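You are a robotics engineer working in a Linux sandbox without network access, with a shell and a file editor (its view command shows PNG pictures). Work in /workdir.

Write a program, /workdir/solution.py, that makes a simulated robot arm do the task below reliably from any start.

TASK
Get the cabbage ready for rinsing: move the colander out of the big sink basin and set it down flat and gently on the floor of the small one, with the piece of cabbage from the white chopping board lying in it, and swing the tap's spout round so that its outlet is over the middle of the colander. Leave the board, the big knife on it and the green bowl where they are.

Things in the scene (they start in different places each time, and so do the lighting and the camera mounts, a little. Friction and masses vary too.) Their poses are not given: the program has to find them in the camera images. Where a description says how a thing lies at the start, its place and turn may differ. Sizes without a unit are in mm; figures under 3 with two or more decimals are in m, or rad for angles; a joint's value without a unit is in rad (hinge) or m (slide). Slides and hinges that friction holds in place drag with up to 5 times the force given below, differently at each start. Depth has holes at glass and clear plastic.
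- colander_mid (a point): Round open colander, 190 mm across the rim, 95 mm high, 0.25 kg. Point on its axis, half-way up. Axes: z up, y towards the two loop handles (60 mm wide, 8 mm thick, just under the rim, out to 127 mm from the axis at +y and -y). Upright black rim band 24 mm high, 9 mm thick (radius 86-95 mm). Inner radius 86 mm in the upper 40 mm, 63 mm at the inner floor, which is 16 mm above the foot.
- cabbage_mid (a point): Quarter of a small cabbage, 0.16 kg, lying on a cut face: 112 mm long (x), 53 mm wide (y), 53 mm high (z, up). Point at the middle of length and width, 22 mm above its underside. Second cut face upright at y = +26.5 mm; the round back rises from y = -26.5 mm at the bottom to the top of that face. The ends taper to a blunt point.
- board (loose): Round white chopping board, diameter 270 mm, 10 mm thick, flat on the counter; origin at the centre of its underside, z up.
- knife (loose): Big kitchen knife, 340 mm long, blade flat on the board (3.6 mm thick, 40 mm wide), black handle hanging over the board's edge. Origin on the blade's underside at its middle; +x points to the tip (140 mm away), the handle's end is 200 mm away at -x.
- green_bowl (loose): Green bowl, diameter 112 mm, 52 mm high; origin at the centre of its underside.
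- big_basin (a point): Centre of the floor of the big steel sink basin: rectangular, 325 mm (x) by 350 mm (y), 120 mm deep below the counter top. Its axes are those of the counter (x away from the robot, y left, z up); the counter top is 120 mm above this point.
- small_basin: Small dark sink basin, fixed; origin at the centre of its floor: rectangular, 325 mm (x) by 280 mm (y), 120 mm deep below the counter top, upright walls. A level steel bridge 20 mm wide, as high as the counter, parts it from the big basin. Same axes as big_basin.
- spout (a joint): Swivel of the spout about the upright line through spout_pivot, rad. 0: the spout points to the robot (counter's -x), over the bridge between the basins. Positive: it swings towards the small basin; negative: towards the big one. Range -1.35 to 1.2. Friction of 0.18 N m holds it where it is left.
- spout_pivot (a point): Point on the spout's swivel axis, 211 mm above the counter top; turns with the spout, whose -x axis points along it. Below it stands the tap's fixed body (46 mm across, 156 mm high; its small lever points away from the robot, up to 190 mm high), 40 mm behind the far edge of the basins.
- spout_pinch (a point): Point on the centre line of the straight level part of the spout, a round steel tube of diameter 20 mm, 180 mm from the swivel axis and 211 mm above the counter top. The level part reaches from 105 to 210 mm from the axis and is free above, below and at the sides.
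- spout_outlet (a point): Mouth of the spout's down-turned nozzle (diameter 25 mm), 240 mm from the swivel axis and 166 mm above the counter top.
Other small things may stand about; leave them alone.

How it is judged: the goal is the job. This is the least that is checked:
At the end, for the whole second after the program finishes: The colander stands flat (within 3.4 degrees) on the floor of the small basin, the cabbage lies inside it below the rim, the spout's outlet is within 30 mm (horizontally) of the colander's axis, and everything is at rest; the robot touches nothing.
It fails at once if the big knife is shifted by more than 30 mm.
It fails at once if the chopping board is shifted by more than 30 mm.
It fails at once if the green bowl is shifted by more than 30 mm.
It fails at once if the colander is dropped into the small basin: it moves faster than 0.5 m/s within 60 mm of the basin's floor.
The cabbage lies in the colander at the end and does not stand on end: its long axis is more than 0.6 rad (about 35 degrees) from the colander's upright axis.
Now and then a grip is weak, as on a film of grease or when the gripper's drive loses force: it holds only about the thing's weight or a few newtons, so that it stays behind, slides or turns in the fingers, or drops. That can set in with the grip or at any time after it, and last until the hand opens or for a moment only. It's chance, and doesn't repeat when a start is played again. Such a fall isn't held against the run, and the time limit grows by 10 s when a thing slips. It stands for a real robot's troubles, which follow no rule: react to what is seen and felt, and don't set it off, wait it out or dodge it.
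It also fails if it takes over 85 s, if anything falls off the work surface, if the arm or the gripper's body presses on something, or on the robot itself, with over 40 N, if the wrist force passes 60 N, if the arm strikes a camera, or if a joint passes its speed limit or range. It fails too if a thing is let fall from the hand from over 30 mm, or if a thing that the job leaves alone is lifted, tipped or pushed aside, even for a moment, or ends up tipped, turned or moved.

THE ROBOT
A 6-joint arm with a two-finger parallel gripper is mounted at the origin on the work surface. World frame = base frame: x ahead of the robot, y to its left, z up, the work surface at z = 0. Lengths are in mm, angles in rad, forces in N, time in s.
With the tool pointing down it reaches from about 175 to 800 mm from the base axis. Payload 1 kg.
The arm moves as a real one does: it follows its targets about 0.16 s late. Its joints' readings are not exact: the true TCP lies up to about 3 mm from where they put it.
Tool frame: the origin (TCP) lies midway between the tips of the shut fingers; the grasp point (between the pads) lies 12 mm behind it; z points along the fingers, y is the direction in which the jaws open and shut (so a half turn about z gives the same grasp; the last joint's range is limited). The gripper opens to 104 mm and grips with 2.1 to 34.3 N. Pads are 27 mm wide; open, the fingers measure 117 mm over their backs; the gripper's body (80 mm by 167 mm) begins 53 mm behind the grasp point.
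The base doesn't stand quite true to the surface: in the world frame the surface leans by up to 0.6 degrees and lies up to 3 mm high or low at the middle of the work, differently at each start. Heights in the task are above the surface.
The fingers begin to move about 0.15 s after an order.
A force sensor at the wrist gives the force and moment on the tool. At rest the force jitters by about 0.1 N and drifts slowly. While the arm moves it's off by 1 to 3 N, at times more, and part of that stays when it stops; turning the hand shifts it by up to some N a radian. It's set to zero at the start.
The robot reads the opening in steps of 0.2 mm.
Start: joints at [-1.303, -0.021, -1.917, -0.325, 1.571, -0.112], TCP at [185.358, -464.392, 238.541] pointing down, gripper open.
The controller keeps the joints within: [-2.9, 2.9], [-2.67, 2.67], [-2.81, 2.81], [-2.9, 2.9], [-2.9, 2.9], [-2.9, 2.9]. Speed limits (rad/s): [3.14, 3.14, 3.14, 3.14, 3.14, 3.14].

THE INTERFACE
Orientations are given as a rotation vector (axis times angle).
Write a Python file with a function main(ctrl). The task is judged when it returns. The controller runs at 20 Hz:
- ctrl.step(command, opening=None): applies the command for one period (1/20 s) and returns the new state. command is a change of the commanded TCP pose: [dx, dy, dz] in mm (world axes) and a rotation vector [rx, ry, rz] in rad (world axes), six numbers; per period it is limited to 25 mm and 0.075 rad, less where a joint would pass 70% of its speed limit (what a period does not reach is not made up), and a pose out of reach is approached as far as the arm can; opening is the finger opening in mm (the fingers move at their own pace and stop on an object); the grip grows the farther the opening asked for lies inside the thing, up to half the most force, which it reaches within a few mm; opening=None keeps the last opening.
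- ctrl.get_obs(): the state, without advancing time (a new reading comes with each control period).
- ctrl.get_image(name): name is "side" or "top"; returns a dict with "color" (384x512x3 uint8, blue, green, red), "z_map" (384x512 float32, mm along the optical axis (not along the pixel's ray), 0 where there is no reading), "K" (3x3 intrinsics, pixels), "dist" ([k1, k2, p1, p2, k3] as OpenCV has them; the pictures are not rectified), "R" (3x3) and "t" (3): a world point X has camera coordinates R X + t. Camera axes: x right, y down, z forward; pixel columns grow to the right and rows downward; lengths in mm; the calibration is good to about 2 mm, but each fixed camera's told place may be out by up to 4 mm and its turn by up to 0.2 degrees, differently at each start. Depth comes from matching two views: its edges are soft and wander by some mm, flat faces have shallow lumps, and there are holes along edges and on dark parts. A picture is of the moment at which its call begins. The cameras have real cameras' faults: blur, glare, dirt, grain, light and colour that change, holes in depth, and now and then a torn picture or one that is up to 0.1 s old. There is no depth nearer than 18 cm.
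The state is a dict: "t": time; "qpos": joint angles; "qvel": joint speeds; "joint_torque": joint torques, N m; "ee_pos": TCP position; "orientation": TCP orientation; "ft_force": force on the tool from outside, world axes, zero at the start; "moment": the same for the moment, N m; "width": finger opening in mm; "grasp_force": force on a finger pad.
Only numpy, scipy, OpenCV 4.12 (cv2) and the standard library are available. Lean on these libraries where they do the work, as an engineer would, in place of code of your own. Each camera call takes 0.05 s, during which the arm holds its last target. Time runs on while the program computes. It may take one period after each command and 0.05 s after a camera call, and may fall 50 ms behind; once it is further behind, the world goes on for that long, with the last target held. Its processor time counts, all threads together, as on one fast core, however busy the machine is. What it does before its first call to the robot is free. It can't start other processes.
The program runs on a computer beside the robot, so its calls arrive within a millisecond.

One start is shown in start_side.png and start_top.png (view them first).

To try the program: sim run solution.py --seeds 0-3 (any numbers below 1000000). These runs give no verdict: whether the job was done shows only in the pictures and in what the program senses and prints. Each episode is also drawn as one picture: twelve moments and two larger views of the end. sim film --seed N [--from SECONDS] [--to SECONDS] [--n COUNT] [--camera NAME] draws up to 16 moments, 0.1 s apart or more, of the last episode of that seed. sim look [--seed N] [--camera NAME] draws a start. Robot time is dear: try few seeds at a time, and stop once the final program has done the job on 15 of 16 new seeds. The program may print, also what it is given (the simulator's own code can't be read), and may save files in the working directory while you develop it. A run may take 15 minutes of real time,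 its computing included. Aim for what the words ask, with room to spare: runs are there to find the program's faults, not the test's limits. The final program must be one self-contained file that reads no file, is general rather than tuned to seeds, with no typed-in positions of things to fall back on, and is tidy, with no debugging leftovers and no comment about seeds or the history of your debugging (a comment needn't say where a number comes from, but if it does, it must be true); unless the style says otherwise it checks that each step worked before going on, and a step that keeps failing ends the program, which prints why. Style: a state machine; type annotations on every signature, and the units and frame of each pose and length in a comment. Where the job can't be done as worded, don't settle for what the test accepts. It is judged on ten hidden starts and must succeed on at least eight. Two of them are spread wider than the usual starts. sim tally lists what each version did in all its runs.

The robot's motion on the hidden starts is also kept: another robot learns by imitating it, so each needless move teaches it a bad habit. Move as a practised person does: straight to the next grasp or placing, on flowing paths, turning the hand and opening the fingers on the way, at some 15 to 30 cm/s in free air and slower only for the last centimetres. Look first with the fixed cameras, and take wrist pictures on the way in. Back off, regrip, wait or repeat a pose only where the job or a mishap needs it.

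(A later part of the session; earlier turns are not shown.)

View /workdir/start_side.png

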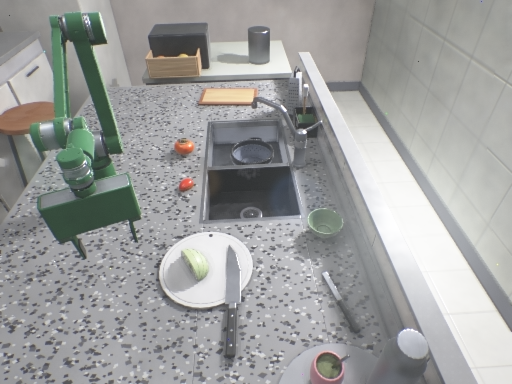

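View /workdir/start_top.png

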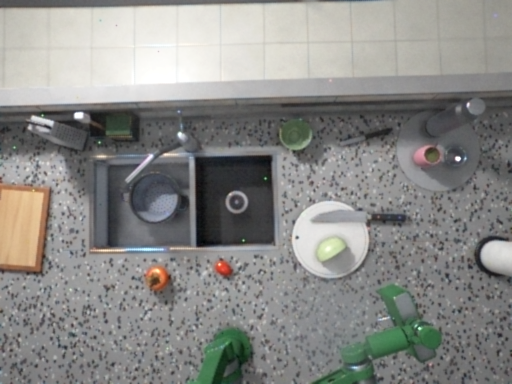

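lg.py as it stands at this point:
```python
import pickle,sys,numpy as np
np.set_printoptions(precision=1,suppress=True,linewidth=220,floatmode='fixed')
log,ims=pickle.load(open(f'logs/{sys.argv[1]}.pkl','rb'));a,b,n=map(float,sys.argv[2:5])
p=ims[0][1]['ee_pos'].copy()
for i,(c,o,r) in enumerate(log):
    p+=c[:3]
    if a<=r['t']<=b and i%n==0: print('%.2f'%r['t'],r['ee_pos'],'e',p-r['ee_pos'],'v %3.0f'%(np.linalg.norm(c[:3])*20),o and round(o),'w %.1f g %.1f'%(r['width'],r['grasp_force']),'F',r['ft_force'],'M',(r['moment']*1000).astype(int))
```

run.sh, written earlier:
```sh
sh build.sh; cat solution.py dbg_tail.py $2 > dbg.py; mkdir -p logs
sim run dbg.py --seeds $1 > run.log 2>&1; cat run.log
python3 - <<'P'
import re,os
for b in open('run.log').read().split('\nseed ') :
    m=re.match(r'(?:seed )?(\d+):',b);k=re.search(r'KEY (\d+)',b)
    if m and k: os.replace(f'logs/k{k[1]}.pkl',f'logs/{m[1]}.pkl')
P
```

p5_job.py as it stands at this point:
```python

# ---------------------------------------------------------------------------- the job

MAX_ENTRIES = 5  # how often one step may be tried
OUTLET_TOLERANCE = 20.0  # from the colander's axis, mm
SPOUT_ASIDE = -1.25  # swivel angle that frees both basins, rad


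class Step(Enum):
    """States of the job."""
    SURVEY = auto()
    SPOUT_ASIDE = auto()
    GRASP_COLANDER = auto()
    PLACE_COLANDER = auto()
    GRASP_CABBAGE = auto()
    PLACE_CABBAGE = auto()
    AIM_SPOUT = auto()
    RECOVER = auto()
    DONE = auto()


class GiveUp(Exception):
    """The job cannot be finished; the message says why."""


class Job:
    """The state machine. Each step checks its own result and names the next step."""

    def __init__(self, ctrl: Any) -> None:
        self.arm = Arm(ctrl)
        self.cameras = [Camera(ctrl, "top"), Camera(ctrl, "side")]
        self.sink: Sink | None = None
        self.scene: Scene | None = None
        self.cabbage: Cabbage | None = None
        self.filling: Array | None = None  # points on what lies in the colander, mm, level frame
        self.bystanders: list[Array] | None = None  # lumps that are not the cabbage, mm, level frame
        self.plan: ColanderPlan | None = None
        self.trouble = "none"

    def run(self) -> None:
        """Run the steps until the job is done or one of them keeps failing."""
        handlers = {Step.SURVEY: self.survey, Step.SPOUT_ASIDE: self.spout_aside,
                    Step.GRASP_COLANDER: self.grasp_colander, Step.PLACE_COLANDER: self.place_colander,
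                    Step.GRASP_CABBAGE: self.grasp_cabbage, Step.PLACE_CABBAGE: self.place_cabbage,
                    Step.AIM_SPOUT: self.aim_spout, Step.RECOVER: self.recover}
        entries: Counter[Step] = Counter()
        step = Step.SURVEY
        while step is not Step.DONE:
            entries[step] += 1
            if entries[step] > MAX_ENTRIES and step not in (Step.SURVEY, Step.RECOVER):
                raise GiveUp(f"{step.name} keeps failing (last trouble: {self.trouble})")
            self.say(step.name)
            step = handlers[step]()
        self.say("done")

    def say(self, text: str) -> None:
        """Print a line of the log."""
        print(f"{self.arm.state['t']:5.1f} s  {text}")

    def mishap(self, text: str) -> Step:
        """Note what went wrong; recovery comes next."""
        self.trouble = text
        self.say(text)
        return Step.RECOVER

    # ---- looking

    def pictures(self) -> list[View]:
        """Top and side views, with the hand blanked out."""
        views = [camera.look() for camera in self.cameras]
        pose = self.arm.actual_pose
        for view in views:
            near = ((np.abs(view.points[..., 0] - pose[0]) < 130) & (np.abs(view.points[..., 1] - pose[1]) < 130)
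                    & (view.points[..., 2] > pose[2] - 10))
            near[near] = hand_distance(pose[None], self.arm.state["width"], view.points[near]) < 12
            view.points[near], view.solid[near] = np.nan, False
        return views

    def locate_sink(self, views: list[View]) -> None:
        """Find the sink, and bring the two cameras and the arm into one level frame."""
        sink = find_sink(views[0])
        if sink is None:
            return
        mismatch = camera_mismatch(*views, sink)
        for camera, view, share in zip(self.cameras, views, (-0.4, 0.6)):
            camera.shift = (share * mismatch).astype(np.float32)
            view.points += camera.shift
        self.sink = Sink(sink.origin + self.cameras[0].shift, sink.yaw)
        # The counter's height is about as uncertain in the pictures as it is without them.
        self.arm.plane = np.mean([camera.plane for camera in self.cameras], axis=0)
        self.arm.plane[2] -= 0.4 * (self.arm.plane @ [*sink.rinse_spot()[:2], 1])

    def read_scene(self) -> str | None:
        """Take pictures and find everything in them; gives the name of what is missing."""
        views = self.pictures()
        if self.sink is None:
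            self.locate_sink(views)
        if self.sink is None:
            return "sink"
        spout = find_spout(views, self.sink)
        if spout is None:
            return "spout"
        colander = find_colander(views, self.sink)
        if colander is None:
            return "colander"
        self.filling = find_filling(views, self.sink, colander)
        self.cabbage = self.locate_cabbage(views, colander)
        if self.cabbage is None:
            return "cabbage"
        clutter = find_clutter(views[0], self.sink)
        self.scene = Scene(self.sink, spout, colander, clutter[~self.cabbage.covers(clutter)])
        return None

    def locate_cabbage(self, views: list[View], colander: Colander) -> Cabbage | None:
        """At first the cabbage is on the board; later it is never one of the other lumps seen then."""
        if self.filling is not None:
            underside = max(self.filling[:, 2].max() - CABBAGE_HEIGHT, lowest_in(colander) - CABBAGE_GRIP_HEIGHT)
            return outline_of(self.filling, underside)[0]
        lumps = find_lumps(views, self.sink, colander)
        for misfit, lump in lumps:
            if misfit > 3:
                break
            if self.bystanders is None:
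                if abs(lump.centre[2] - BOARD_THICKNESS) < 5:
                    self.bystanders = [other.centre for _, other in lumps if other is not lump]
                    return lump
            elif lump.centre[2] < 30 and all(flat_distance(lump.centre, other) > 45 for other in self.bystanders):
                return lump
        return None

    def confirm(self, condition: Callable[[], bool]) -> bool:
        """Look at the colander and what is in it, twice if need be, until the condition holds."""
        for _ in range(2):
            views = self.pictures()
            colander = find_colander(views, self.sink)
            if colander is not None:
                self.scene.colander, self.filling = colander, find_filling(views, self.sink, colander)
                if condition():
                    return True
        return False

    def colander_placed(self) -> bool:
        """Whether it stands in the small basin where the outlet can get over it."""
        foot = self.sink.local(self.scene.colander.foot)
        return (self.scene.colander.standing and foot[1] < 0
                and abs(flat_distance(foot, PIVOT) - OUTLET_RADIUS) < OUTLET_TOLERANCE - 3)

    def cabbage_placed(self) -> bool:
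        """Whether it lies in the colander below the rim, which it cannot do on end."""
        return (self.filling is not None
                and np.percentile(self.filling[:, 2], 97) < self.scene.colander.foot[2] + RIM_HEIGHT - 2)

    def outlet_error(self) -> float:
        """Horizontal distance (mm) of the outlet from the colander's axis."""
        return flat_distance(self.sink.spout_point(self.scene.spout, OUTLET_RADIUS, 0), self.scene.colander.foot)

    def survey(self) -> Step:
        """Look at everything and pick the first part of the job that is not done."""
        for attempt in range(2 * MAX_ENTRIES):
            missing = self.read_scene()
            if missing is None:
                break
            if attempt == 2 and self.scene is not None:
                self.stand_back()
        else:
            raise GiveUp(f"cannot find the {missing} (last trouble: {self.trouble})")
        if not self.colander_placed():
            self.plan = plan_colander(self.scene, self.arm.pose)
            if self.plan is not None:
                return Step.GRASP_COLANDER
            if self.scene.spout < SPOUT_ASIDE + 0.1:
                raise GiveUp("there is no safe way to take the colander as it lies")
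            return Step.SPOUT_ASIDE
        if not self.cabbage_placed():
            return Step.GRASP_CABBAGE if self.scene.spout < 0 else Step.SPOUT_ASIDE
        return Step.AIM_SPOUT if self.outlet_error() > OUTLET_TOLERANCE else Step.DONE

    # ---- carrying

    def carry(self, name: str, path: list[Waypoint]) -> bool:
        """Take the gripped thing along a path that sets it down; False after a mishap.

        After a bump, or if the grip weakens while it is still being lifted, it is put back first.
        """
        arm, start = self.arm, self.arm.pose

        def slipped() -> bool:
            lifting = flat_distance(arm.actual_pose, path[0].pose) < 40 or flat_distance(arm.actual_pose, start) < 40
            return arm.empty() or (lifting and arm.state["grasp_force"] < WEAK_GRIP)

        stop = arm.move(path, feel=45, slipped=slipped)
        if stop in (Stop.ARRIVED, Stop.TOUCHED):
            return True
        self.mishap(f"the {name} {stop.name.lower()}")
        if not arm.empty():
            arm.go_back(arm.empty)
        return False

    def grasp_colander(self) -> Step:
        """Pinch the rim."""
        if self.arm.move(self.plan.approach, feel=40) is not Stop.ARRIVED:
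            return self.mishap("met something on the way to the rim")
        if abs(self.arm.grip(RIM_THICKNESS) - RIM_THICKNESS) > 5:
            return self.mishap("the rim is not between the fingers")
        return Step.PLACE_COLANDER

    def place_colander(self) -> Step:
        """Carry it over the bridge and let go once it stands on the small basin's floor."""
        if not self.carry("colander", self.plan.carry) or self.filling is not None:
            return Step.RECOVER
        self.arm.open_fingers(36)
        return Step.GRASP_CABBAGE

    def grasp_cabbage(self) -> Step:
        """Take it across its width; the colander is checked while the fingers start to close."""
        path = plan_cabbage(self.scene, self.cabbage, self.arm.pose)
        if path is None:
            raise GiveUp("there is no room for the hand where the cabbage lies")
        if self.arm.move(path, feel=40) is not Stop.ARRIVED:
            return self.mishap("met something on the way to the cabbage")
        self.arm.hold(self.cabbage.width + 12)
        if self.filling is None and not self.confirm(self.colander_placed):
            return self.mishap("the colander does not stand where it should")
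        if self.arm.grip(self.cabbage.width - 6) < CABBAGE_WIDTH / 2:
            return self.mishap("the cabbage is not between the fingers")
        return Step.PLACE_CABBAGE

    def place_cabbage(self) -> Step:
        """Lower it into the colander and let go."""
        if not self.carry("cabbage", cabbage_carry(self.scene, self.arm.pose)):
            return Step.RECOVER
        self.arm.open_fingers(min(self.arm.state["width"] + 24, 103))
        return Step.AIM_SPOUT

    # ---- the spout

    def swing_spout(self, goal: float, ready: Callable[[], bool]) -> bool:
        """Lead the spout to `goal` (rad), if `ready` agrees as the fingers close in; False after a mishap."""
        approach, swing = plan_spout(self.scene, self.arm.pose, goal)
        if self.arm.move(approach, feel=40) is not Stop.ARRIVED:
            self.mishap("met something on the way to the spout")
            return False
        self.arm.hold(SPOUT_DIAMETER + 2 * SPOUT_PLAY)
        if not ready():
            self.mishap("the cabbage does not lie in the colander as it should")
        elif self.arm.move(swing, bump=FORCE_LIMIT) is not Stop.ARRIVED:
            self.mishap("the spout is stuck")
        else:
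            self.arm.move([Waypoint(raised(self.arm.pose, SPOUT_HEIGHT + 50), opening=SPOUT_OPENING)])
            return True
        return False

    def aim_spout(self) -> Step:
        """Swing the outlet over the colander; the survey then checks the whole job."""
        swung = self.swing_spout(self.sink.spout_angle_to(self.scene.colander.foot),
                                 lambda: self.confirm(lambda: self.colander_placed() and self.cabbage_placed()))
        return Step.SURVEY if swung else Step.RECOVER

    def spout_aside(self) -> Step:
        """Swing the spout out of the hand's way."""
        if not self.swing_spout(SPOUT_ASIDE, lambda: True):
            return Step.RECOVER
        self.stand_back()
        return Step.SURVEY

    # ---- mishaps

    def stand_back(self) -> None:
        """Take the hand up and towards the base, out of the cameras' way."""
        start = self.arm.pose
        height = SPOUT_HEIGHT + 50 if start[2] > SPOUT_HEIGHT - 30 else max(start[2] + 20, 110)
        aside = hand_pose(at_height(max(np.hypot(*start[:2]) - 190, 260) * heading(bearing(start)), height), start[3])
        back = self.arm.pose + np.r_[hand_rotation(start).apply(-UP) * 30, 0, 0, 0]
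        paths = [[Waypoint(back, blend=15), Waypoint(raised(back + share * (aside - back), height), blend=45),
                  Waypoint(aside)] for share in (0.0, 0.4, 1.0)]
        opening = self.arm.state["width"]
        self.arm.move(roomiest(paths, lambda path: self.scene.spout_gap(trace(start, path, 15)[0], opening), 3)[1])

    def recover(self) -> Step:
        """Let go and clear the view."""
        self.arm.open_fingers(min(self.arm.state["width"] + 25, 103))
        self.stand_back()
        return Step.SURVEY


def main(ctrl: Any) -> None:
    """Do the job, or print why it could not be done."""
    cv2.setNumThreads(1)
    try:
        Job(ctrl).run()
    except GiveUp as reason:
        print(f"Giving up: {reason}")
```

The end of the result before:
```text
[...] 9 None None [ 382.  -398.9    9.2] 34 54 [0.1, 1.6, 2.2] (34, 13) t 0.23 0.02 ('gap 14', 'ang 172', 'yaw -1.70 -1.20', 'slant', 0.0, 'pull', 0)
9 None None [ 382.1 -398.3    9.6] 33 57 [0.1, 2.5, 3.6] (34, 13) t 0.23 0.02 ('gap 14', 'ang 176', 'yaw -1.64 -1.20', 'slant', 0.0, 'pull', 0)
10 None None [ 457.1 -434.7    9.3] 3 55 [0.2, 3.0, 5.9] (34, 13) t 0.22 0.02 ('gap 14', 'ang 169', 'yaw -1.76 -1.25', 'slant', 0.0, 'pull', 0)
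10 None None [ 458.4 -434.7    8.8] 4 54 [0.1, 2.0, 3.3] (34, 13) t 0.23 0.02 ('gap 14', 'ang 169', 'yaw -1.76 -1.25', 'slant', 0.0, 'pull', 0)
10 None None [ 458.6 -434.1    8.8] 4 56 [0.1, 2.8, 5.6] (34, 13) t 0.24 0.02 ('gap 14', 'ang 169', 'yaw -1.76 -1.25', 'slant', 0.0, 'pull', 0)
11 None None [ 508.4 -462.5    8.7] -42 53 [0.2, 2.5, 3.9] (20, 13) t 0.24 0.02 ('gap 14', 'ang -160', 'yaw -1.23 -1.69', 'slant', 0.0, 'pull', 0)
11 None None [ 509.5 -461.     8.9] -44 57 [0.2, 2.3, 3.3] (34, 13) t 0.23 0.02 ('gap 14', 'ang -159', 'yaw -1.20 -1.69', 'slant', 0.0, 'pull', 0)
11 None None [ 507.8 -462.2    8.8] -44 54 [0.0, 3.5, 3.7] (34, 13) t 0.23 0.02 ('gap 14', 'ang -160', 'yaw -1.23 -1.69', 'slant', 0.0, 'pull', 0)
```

```bash
cd /workdir; python3 - <<'E'
from ed import rep
rep('p5_job.py',"[other.centre for _, other in lumps if other is not lump]","[other.centre for unlike, other in lumps if other is not lump and unlike < 5]")
E
cat > st.py <<'E'
import pickle,numpy as np,sys
for s in sys.argv[1:]:
    log,ims=pickle.load(open(f'logs/{s}.pkl','rb'))
    F=np.array([r['ft_force'] for c,o,r in log]);w=np.array([r['width'] for c,o,r in log]);g=np.array([r['grasp_force'] for c,o,r in log])
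    pc=lambda x:np.percentile(x,[0,50,100]).round(1) if len(x) else None
    print(s,'maxF',np.abs(F).max(0).round(1),'rim w',pc(w[(g>10)&(w<20)]),'cab',pc(w[(g>10)&(w>30)]),'q6',pc([r['qpos'][5] for c,o,r in log]))
E
sh run.sh 8-13 | grep -v -e KEY -e drawn -e printed; python3 st.py 8 9 10 11 12 13
```

```text
seed 8: ran (22.34 s, 0.54 s of it while the program computed)
  peaks (forces smoothed over 0.04 s; joint_speed as a share of its limit): {'wrist_N': 3.83, 'joint_speed': 0.44}
      0.0 s  SURVEY
          col [  45.  177. -120.] tilt 0.00 h -6 fill None spout -0.92 err 20 None
      0.0 s  GRASP_COLANDER
      4.9 s  PLACE_COLANDER
      8.5 s  GRASP_CABBAGE
          col [  20. -148. -120.] tilt 0.00 h -51 fill None spout -0.92 err 342 gap 13
     11.8 s  PLACE_CABBAGE
     14.9 s  AIM_SPOUT
          col [  20. -147. -120.] tilt 0.00 h -49 fill (475, 67) spout -0.92 err 341 gap 13
     20.9 s  SURVEY
          col [  20. -149. -120.] tilt 0.00 h -51 fill (425, 71) spout 0.70 err 6 gap 13
     20.9 s  done
seed 9: ran (24.71 s, 0.36 s of it while the program computed)
  peaks (forces smoothed over 0.04 s; joint_speed as a share of its limit): {'wrist_N': 5.76, 'joint_speed': 0.46}
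      0.0 s  SURVEY
          col [  39.  219. -120.] tilt 0.00 h 24 fill None spout -1.00 err 38 None
      0.0 s  GRASP_COLANDER
      4.9 s  PLACE_COLANDER
      8.9 s  GRASP_CABBAGE
          col [  22. -152. -120.] tilt 0.00 h 49 fill None spout -1.00 err 358 gap 14
     12.8 s  PLACE_CABBAGE
     16.2 s  AIM_SPOUT
          col [  20. -152. -120.] tilt 0.00 h 49 fill (612, 67) spout -1.00 err 359 gap 14
     23.2 s  SURVEY
          col [  23. -152. -120.] tilt 0.00 h 47 fill (535, 70) spout 0.70 err 5 gap 14
     23.2 s  done
seed 10: ran (23.82 s, 0.47 s of it while the program computed)
  peaks (forces smoothed over 0.04 s; joint_speed as a share of its limit): {'wrist_N': 5.4, 'joint_speed': 0.47}
      0.0 s  SURVEY
          col [  28.  159. -120.] tilt 0.00 h 21 fill None spout -1.06 err 76 None
      0.0 s  GRASP_COLANDER
      4.8 s  PLACE_COLANDER
      8.7 s  GRASP_CABBAGE
          col [  19. -155. -120.] tilt 0.00 h 50 fill None spout -1.06 err 370 gap 14
     12.3 s  PLACE_CABBAGE
     15.8 s  AIM_SPOUT
          col [  18. -154. -120.] tilt 0.00 h 48 fill (678, 66) spout -1.06 err 369 gap 14
     22.4 s  SURVEY
          col [  19. -154. -120.] tilt 0.00 h 48 fill (564, 67) spout 0.72 err 5 gap 14
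     22.4 s  done
seed 11: ran (23.5 s, 0.45 s of it while the program computed)
  peaks (forces smoothed over 0.04 s; joint_speed as a share of its limit): {'wrist_N': 3.7, 'joint_speed': 0.44}
      0.0 s  SURVEY
          col [  11.  221. -120.] tilt 0.00 h -23 fill None spout -0.96 err 59 None
      0.0 s  GRASP_COLANDER
      4.8 s  PLACE_COLANDER
      8.5 s  GRASP_CABBAGE
          col [  18. -149. -120.] tilt 0.00 h -46 fill None spout -0.96 err 348 gap 14
     12.3 s  PLACE_CABBAGE
     15.9 s  AIM_SPOUT
          col [  18. -150. -120.] tilt 0.00 h -44 fill (602, 66) spout -0.96 err 350 gap 14
     22.0 s  SURVEY
          col [  19. -151. -120.] tilt 0.00 h -49 fill (535, 67) spout 0.69 err 2 gap 14
     22.0 s  done
seed 12: ran (22.84 s, 0.34 s of it while the program computed)
  peaks (forces smoothed over 0.04 s; joint_speed as a share of its limit): {'wrist_N': 5.59, 'joint_speed': 0.44}
      0.0 s  SURVEY
          col [  21.  167. -120.] tilt 0.00 h -22 fill None spout -0.87 err 31 None
      0.0 s  GRASP_COLANDER
      4.6 s  PLACE_COLANDER
      8.2 s  GRASP_CABBAGE
          col [  17. -148. -120.] tilt 0.00 h -48 fill None spout -0.87 err 333 gap 14
     11.6 s  PLACE_CABBAGE
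     15.1 s  AIM_SPOUT
          col [  17. -147. -120.] tilt 0.00 h -51 fill (467, 68) spout -0.87 err 332 gap 14
     21.4 s  SURVEY
          col [  17. -148. -120.] tilt 0.00 h -51 fill (393, 69) spout 0.66 err 3 gap 14
     21.4 s  done
seed 13: ran (22.8 s, 0.3 s of it while the program computed)
  peaks (forces smoothed over 0.04 s; joint_speed as a share of its limit): {'wrist_N': 3.43, 'joint_speed': 0.46}
      0.0 s  SURVEY
          col [   4.  223. -120.] tilt 0.00 h -29 fill None spout -1.05 err 80 None
      0.0 s  GRASP_COLANDER
      4.8 s  PLACE_COLANDER
      8.5 s  GRASP_CABBAGE
          col [  18. -150. -120.] tilt 0.00 h -48 fill None spout -1.05 err 364 gap 14
     12.0 s  PLACE_CABBAGE
     15.0 s  AIM_SPOUT
          col [  19. -151. -120.] tilt 0.00 h -52 fill (653, 69) spout -1.05 err 364 gap 14
     21.3 s  SURVEY
          col [  17. -151. -120.] tilt 0.00 h -52 fill (593, 67) spout 0.70 err 4 gap 14
     21.3 s  done
6 run
8 maxF [8.3 6.  3.3] rim w [7.4 7.4 7.4] cab [50.2 50.2 50.2] q6 [-0.8  1.2  1.8]
9 maxF [6.5 8.  4.4] rim w [7.4 7.4 7.4] cab [50.6 50.6 50.6] q6 [-1.5  0.3  2.2]
10 maxF [5.  3.1 4. ] rim w [7.4 7.4 7.4] cab [50.4 50.4 50.4] q6 [-0.9  0.4  2.2]
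11 maxF [3.5 3.1 4.5] rim w [10.1 10.1 10.3] cab [49.7 49.7 49.7] q6 [-0.8  0.6  1.7]
12 maxF [5.1 4.  3.9] rim w [10.1 10.3 10.3] cab [50.4 50.4 50.6] q6 [-0.7  1.3  1.6]
13 maxF [4.  3.  3.8] rim w [10.1 10.3 10.3] cab [49.9 49.9 49.9] q6 [-0.7  0.7  1.9]
```

```bash
cd /workdir; for s in 8 9 10 11; do python3 lg.py $s 4.3 5.05 1|cut -c1-30,55-; echo; done; python3 lg.py 9 7.9 9 2;  python3 lg.py 9 11.7 13 2; python3 lg.py 9 15.3 16.3 2; python3 lg.py 9 19 23 3
```

```text
4.34 [471.5 287.0 -48.8] e [-0 60.0 g 0.0 F [ 0.4  0.2 -0.2] M [ 5  4 -2]
4.39 [471.9 286.9 -49.1] e [-1 60.0 g 0.0 F [0.3 0.1 0.2] M [  0   7 -13]
4.44 [472.2 286.7 -49.3] e [-1 60.0 g 0.0 F [ 0.3 -0.2  0.2] M [ 9 -3 -6]
4.49 [472.4 286.5 -49.5] e [-1 53.7 g 0.0 F [ 0.2 -0.3  0.1] M [ 5 -2 -7]
4.54 [472.5 286.4 -49.5] e [-1 42.2 g 0.0 F [ 0.3  0.1 -0.0] M [ 8 -3 -2]
4.59 [472.6 286.3 -49.6] e [-128.9 g 0.0 F [0.3 0.3 0.3] M [-3  1 -5]
4.64 [472.7 286.2 -49.7] e [-119.8 g 0.0 F [0.4 0.0 0.2] M [ 1  1 -8]
4.69 [472.8 286.1 -49.7] e [-1w 14.2 g 0.5 F [ 1.1  0.5 -0.2] M [  78 -149  -36]
4.74 [473.0 286.0 -49.6] e [-2w 9.6 g 0.1 F [0.6 0.1 0.0] M [ 23 -39  -2]
4.79 [473.1 285.6 -49.8] e [-2w 7.3 g 17.1 F [ 0.5 -0.4 -0.7] M [ -7  93 234]
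4.84 [473.2 285.4 -49.8] e [-2w 7.3 g 17.1 F [ 0.0 -0.1  0.5] M [-66 159 -11]
4.89 [473.2 285.4 -49.8] e [-2w 7.3 g 17.1 F [-0.3 -0.5  0.5] M [-63 175  -3]
4.94 [473.2 285.4 -49.8] e [-3 w 7.3 g 17.1 F [ 0.1 -0.2  0.2] M [-56 145  -5]
4.99 [473.3 285.4 -49.8] e [-4 w 7.3 g 17.1 F [ 0.0 -0.2  0.4] M [-42 136  -1]
5.04 [472.9 285.3 -49.7] e [-7 w 7.3 g 17.1 F [ 0.9  0.2 -1.3] M [-1 56 -7]

4.31 [474.1 332.0 -50.5] e [-0 60.0 g 0.0 F [-0.5 -0.8  0.4] M [ 6  1 -3]
4.36 [474.4 331.9 -50.8] e [-1 60.0 g 0.0 F [-0.6 -0.9  0.0] M [ 4 -2  0]
4.41 [474.7 331.8 -50.9] e [-1 60.0 g 0.0 F [-0.7 -0.8  0.3] M [ 0 -9  0]
4.46 [474.9 331.6 -51.0] e [-1 53.7 g 0.0 F [-0.6 -0.6  0.3] M [ 2 -2  1]
4.51 [475.0 331.5 -51.0] e [-1 42.2 g 0.0 F [-0.6 -0.8  0.1] M [ 3 -3 -4]
4.56 [475.1 331.4 -51.1] e [-128.9 g 0.0 F [-0.5 -0.9  0.3] M [ 8 -2 -5]
4.61 [475.1 331.4 -51.1] e [-119.8 g 0.0 F [-0.6 -0.9  0.3] M [ 8 -5 -2]
4.66 [475.1 331.3 -51.2] e [-1w 14.2 g 0.0 F [-0.6 -0.9  0.4] M [ 0 -5 -4]
4.71 [474.8 331.8 -51.3] e [-1w 9.6 g 0.1 F [-0.5 -0.9  0.4] M [11 52 -3]
4.76 [474.7 332.0 -51.3] e [-1w 7.3 g 17.2 F [-0.2 -1.5 -0.8] M [  69  165 -268]
4.81 [475.3 331.0 -51.4] e [-2w 7.3 g 17.1 F [-0.2 -1.2 -0.5] M [11 58 90]
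4.86 [475.6 330.7 -51.4] e [-2w 7.3 g 17.1 F [-1.2 -1.0  0.6] M [ 70 231   4]
4.91 [475.6 330.6 -51.4] e [-2 w 7.3 g 17.1 F [-0.9 -0.5  0.3] M [ 98 202   0]
4.96 [475.5 330.7 -51.4] e [-2 w 7.3 g 17.1 F [-0.5 -0.9 -0.7] M [88 51  0]
5.01 [475.2 330.7 -51.3] e [-2 w 7.3 g 17.1 F [-0.2 -0.9 -1.2] M [95 31 -1]

4.33 [481.2 269.4 -45.2] e [-1 60.0 g 0.0 F [0.3 0.8 0.2] M [-22   9 -24]
4.38 [481.5 269.2 -45.4] e [-1 60.0 g 0.0 F [0.5 0.9 0.1] M [-15  18 -28]
4.42 [481.7 269.1 -45.5] e [-1 53.7 g 0.0 F [0.3 0.7 0.3] M [-15   3 -29]
4.47 [481.8 268.9 -45.5] e [-1 42.2 g 0.0 F [0.5 0.8 0.2] M [ -9   7 -29]
4.53 [481.9 268.8 -45.6] e [-128.9 g 0.0 F [0.4 0.8 0.3] M [-14  12 -18]
4.58 [482.0 268.7 -45.6] e [-119.8 g 0.0 F [0.1 0.5 0.3] M [-13  11 -26]
4.62 [482.0 268.6 -45.7] e [-1w 14.2 g 0.0 F [0.5 0.6 0.4] M [-13   0 -21]
4.67 [482.1 268.6 -45.7] e [-1w 9.6 g 0.0 F [0.4 0.7 0.2] M [-10   1 -29]
4.72 [481.8 269.2 -45.7] e [-1w 7.3 g 17.1 F [-0.3  1.0  0.3] M [ -19  131 -155]
4.78 [482.0 268.8 -45.8] e [-1w 7.3 g 17.1 F [0.3 0.6 0.1] M [-63 139 -26]
4.83 [482.0 268.8 -45.8] e [-1w 7.3 g 17.1 F [0.4 0.7 0.4] M [-48  92 -32]
4.88 [481.9 268.8 -45.8] e [-1 w 7.3 g 17.1 F [0.2 0.8 0.5] M [-61 117 -22]
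4.92 [481.9 268.8 -45.8] e [-1 w 7.3 g 17.1 F [0.1 0.9 0.5] M [-64 126 -19]
4.97 [481.7 268.6 -45.7] e [-1 w 7.3 g 17.1 F [ 0.8  0.9 -0.9] M [-19  44  -8]
5.03 [481.0 268.6 -44.8] e [-0 w 7.3 g 17.2 F [ 0.1  0.1 -2.6] M [  3 201 -24]

4.33 [442.9 297.3 -50.9] e [-0 60.0 g 0.0 F [-0.0 -0.2 -0.1] M [13  3 -7]
4.38 [443.2 297.1 -51.1] e [-0 60.0 g 0.0 F [ 0.0 -0.1  0.2] M [19 -5 -3]
4.43 [443.1 297.4 -51.2] e [-0 53.7 g 0.0 F [0.1 0.3 0.0] M [14 -5 -4]
4.48 [443.3 297.2 -51.3] e [-0 42.2 g 0.0 F [ 0.3 -0.2  0.2] M [-33 -18   0]
4.53 [443.3 297.4 -51.4] e [-028.9 g 0.0 F [-0.1  0.2  0.2] M [ 9 -2 -5]
4.58 [443.2 297.4 -51.4] e [-019.8 g 0.0 F [-0.1 -0.3  0.0] M [ 0 -9  3]
4.63 [443.3 297.5 -51.4] e [-0w 14.2 g 0.6 F [ 0.6  0.5 -0.4] M [  72 -172  -35]
4.68 [443.5 297.2 -51.4] e [-1w 10.3 g 16.0 F [ 0.7 -1.5  0.6] M [-233 -122 -166]
4.73 [443.1 298.0 -51.4] e [-0w 10.1 g 17.0 F [-0.2  0.4  0.1] M [ 18 -19  14]
4.78 [442.7 298.5 -51.4] e [-0w 10.1 g 17.0 F [0.2 0.1 0.0] M [-24 -40  -2]
4.83 [442.7 298.6 -51.4] e [-0 w 10.1 g 17.0 F [-0.1 -0.1  0.3] M [-34 -45 -12]
4.88 [442.7 298.6 -51.4] e [-0 w 10.1 g 17.0 F [-0.4  0.0  0.8] M [-23  52 -11]
4.93 [442.4 298.4 -51.4] e [0.10.1 g 17.0 F [ 0.1 -0.0 -1.0] M [  1 -70  -4]
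4.98 [442.4 298.0 -50.0] e [ 0 w 10.1 g 17.0 F [ 0.3 -0.3 -1.9] M [-5 21  0]
5.03 [442.1 297.4 -47.1] e [ 0 w 10.1 g 17.2 F [ 0.5 -0.8 -2.8] M [-82 218  -5]

7.91 [465.6 -80.2  14.6] e [ -2.3   4.5 -35.6] v 188 None w 7.3 g 17.2 F [-0.2 -0.3 -3.0] M [-67 218  -3]
8.01 [465.2 -80.3  -6.1] e [ -1.9   4.6 -27.7] v 108 None w 7.3 g 17.2 F [ 0.4 -0.3 -2.7] M [-81 216  -9]
8.11 [463.7 -80.0 -22.5] e [ -0.4   4.2 -16.8] v  43 None w 7.3 g 17.2 F [-0.5 -0.1 -3.1] M [-71 241   0]
8.21 [463.2 -79.7 -32.0] e [  0.1   3.9 -11.3] v  40 None w 7.3 g 17.2 F [ 0.2 -0.5 -2.8] M [-77 267  -1]
8.31 [464.2 -79.5 -37.1] e [ -0.9   3.8 -10.2] v  40 None w 7.3 g 17.2 F [ 0.0 -0.2 -1.9] M [-81 231   0]
8.41 [464.8 -79.2 -41.4] e [-1.4  3.4 -9.8] v  40 None w 7.3 g 17.2 F [-0.4 -0.1 -2.8] M [-74 226  -6]
8.51 [465.0 -78.6 -45.6] e [-1.7  2.8 -8.9] v  24 None w 7.3 g 17.2 F [-0.1 -0.2 -2.2] M [-75 225  -4]
8.61 [465.0 -78.1 -49.2] e [-1.7  2.4 -6.2] v   0 None w 7.3 g 17.2 F [-0.2  0.0 -2.7] M [-72 234  -4]
8.71 [466.0 -77.8 -50.4] e [-2.7  2.1 -5.0] v   0 36 w 7.3 g 17.1 F [-1.0  0.2  1.0] M [ 53 274  10]
8.81 [466.6 -77.8 -50.7] e [-3.3  2.0 -4.8] v   0 36 w 13.5 g 0.0 F [ 0.2 -0.0  0.4] M [ 1  2 -3]
8.91 [466.4 -77.6 -51.1] e [-3.1  1.8 -4.4] v   0 36 w 32.2 g 0.0 F [ 0.3 -0.1  0.4] M [-10  10   0]
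11.71 [ 382.3 -398.7   58.8] e [ -3.2   1.4 -24.9] v 109 None w 90.0 g 0.0 F [-2.6  2.5 -0.9] M [ -1 -10 -38]
11.81 [ 382.3 -399.0   45.3] e [ -3.2   1.7 -21.6] v  96 None w 90.0 g 0.0 F [-2.0  2.9 -0.0] M [ -4 -10 -43]
11.91 [ 382.2 -399.0   34.3] e [ -3.1   1.7 -14.6] v  26 None w 90.0 g 0.0 F [-2.1  2.6  0.4] M [ -1 -25 -40]
12.01 [ 381.8 -398.8   27.3] e [-2.7  1.5 -7.5] v   0 None w 90.0 g 0.0 F [-1.8  2.3  0.3] M [  2 -17 -41]
12.11 [ 381.6 -398.9   24.8] e [-2.5  1.7 -5.0] v   0 68 w 90.0 g 0.0 F [-2.2  2.9 -0.1] M [ -8 -18 -41]
12.36 [ 381.2 -399.1   23.6] e [-2.1  1.8 -3.8] v   0 60 w 70.0 g 0.0 F [-2.0  2.7  0.4] M [ -9  -5 -53]
12.46 [ 381.1 -399.0   23.4] e [-2.0  1.8 -3.7] v   0 52 w 65.6 g 0.0 F [-1.9  2.7  0.1] M [  0 -14 -40]
12.56 [ 381.0 -399.0   23.3] e [-1.9  1.7 -3.5] v   0 44 w 58.1 g 0.0 F [-1.9  2.7  0.0] M [ -3  -9 -49]
12.66 [ 381.1 -399.0   23.3] e [-2.0  1.7 -3.5] v   0 36 w 50.6 g 17.0 F [-2.3  3.5  1.4] M [ 98  62 -45]
12.76 [ 381.1 -399.0   23.3] e [-2.0  1.7 -3.5] v   0 0.0 w 50.6 g 16.9 F [-3.0  3.7  1.9] M [179 130 -46]
12.86 [ 381.1 -399.0   23.3] e [-2.0  1.7  0.4] v  53 None w 50.6 g 16.9 F [-2.6  3.5  1.9] M [134  93 -39]
12.96 [ 380.1 -397.8   23.8] e [-1.0  0.6 11.5] v 136 None w 50.6 g 16.8 F [-1.9  2.9 -2.0] M [  0 -10 -43]
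15.36 [555.6 -43.7 -24.5] e [ -0.9  -0.9 -34.4] v 191 None w 50.6 g 16.8 F [-1.5  2.7 -2.0] M [-15 -27 -42]
15.46 [555.2 -44.2 -45.2] e [ -0.5  -0.4 -27.0] v 113 None w 50.6 g 16.8 F [-2.5  2.1 -2.8] M [-30 -21 -34]
15.56 [554.7 -44.7 -61.3] e [ -0.0   0.1 -16.8] v  44 None w 50.6 g 16.8 F [-2.4  3.1 -1.7] M [ -7 -29 -45]
15.66 [554.8 -46.2 -70.7] e [ -0.1   1.6 -11.3] v  39 None w 50.6 g 16.8 F [-2.2  3.1 -1.3] M [ -7 -21 -48]
15.76 [556.0 -45.9 -75.8] e [ -1.3   1.3 -10.1] v  39 None w 50.6 g 16.8 F [-2.3  2.3 -1.0] M [  3 -32 -45]
15.86 [556.4 -46.3 -80.1] e [-1.7  1.7 -9.1] v  26 None w 50.6 g 16.8 F [-1.9  2.6 -1.2] M [-12 -28 -53]
15.96 [556.4 -46.6 -83.8] e [-1.7  2.0 -6.4] v   0 None w 50.6 g 16.8 F [-1.8  2.7 -1.4] M [  0 -24 -41]
16.06 [556.4 -46.5 -85.9] e [-1.7  1.9 -4.3] v   0 75 w 50.6 g 16.8 F [-2.3  2.6 -1.4] M [-12 -21 -45]
16.16 [557.1 -46.5 -86.0] e [-2.4  2.0 -4.2] v   0 75 w 56.7 g 0.0 F [-2.1  2.6  0.4] M [ -5 -26 -40]
16.26 [557.4 -46.5 -85.9] e [-2.7  1.9 -2.9] v  28 None w 71.9 g 0.0 F [-2.1  2.6  0.1] M [ -4 -10 -44]
19.06 [632.0 248.3 256.4] e [  2.3   8.4 -27.4] v 211 None w 56.0 g 0.0 F [ 0.7 -0.1  1.0] M [ 5 -1  0]
19.21 [634.8 257.3 235.2] e [ -0.5  -0.5 -27.7] v 111 None w 56.0 g 0.0 F [-1.0  0.1  0.5] M [16 -2 -5]
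19.36 [635.4 257.9 214.1] e [ -1.1  -1.1 -19.6] v  54 None w 56.0 g 0.0 F [0.1 0.2 0.7] M [4 0 1]
19.51 [635.2 257.7 201.0] e [-0.9 -0.8 -7.8] v   0 None w 56.0 g 0.0 F [ 0.4  0.6 -0.1] M [-5 -2  0]
19.66 [635.8 256.7 198.0] e [-1.5  0.1 -4.8] v   0 25 w 56.0 g 0.0 F [0.1 0.2 0.3] M [ 3 -7  2]
19.97 [636.0 254.6 196.1] e [-6.3 -1.1 -2.9] v  63 None w 26.4 g 0.0 F [0.1 0.5 0.6] M [  6 -19   0]
20.12 [630.7 251.0 194.5] e [-14.2  -8.0  -1.1] v 138 None w 25.0 g 2.1 F [ 4.9  2.3 -2.0] M [ 231 -721  -45]
20.27 [617.7 240.4 194.6] e [-19.7 -16.4  -1.0] v 184 None w 25.0 g 2.2 F [ 4.8  2.2 -2.7] M [ 234 -767  -67]
20.42 [600.4 222.6 194.7] e [-18.5 -20.9  -1.0] v 184 None w 25.0 g 2.1 F [ 5.3  3.9 -2.4] M [ 252 -776  -67]
20.57 [584.6 200.9 194.9] e [-15.1 -23.8  -1.1] v 184 None w 25.0 g 2.1 F [ 4.5  4.3 -2.9] M [ 332 -762  -75]
20.72 [572.3 177.1 195.4] e [-11.1 -26.4  -1.5] v 184 None w 25.0 g 2.1 F [ 4.0  4.5 -2.4] M [ 428 -728  -82]
20.87 [563.9 151.8 195.6] e [ -6.8 -28.2  -1.6] v 184 None w 25.0 g 2.1 F [ 3.6  5.7 -2.1] M [ 534 -676 -100]
21.02 [559.7 125.5 195.7] e [ -2.3 -29.5  -1.7] v 184 None w 25.0 g 2.1 F [ 2.5  5.2 -2.7] M [ 636 -528 -104]
21.17 [559.6  99.1 195.8] e [  2.3 -30.3  -1.7] v 184 None w 25.0 g 2.2 F [-1.4  7.0 -1.0] M [717 -48 -70]
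21.32 [563.6  72.6 195.9] e [  7.2 -29.9  -1.8] v 184 None w 25.0 g 2.1 F [-1.0  6.5 -1.8] M [ 745 -135  -99]
21.47 [571.8  46.5 195.9] e [ 11.7 -28.1  -1.9] v 182 None w 25.0 g 2.2 F [-5.5  6.9  1.2] M [649 442 -62]
21.62 [583.9  22.0 196.0] e [ 11.7 -20.5  -2.1] v 113 None w 25.0 g 2.2 F [-6.5  5.8  1.0] M [485 629 -63]
21.77 [595.1   5.4 196.1] e [  6.4 -11.1  -2.2] v  36 None w 25.0 g 2.0 F [-4.9  5.6  1.4] M [512 457 -77]
21.92 [601.0  -1.9 196.1] e [ 0.9 -4.4 -2.2] v   0 None w 25.0 g 2.0 F [-4.1  6.1  1.3] M [586 337 -91]
22.07 [602.7  -4.0 196.2] e [-0.8 -2.2 -2.3] v   0 None w 25.0 g 1.9 F [-2.9  7.1 -0.2] M [ 772   96 -118]
22.22 [603.3  -5.0 196.3] e [-1.4 -1.2 -2.4] v   0 None w 25.0 g 1.9 F [-2.4  8.0 -1.3] M [ 880  -63 -126]
22.37 [603.4  -5.2 196.3] e [-1.5 -1.1 -1.1] v  25 56 w 25.0 g 1.9 F [-2.1  8.0 -1.3] M [ 894  -83 -133]
22.52 [603.1  -9.0 197.6] e [-1.2  2.8 10.1] v 121 56 w 31.3 g 0.0 F [-2.4  2.8 -0.7] M [ -9 -21 -49]
22.67 [603.7 -12.3 212.0] e [-1.8  6.1 22.3] v 189 56 w 54.4 g 0.0 F [-2.5  3.3 -1.1] M [ 79 -23 -56]
22.82 [604.5 -11.5 236.7] e [-2.6  5.2 15.7] v  86 56 w 56.0 g 0.0 F [-2.9  2.7  0.6] M [ 35 -23 -54]
22.97 [604.6 -11.4 253.8] e [-2.6  5.1  2.1] v   0 56 w 56.0 g 0.0 F [-2.3  3.4 -0.2] M [ -6 -11 -49]
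```

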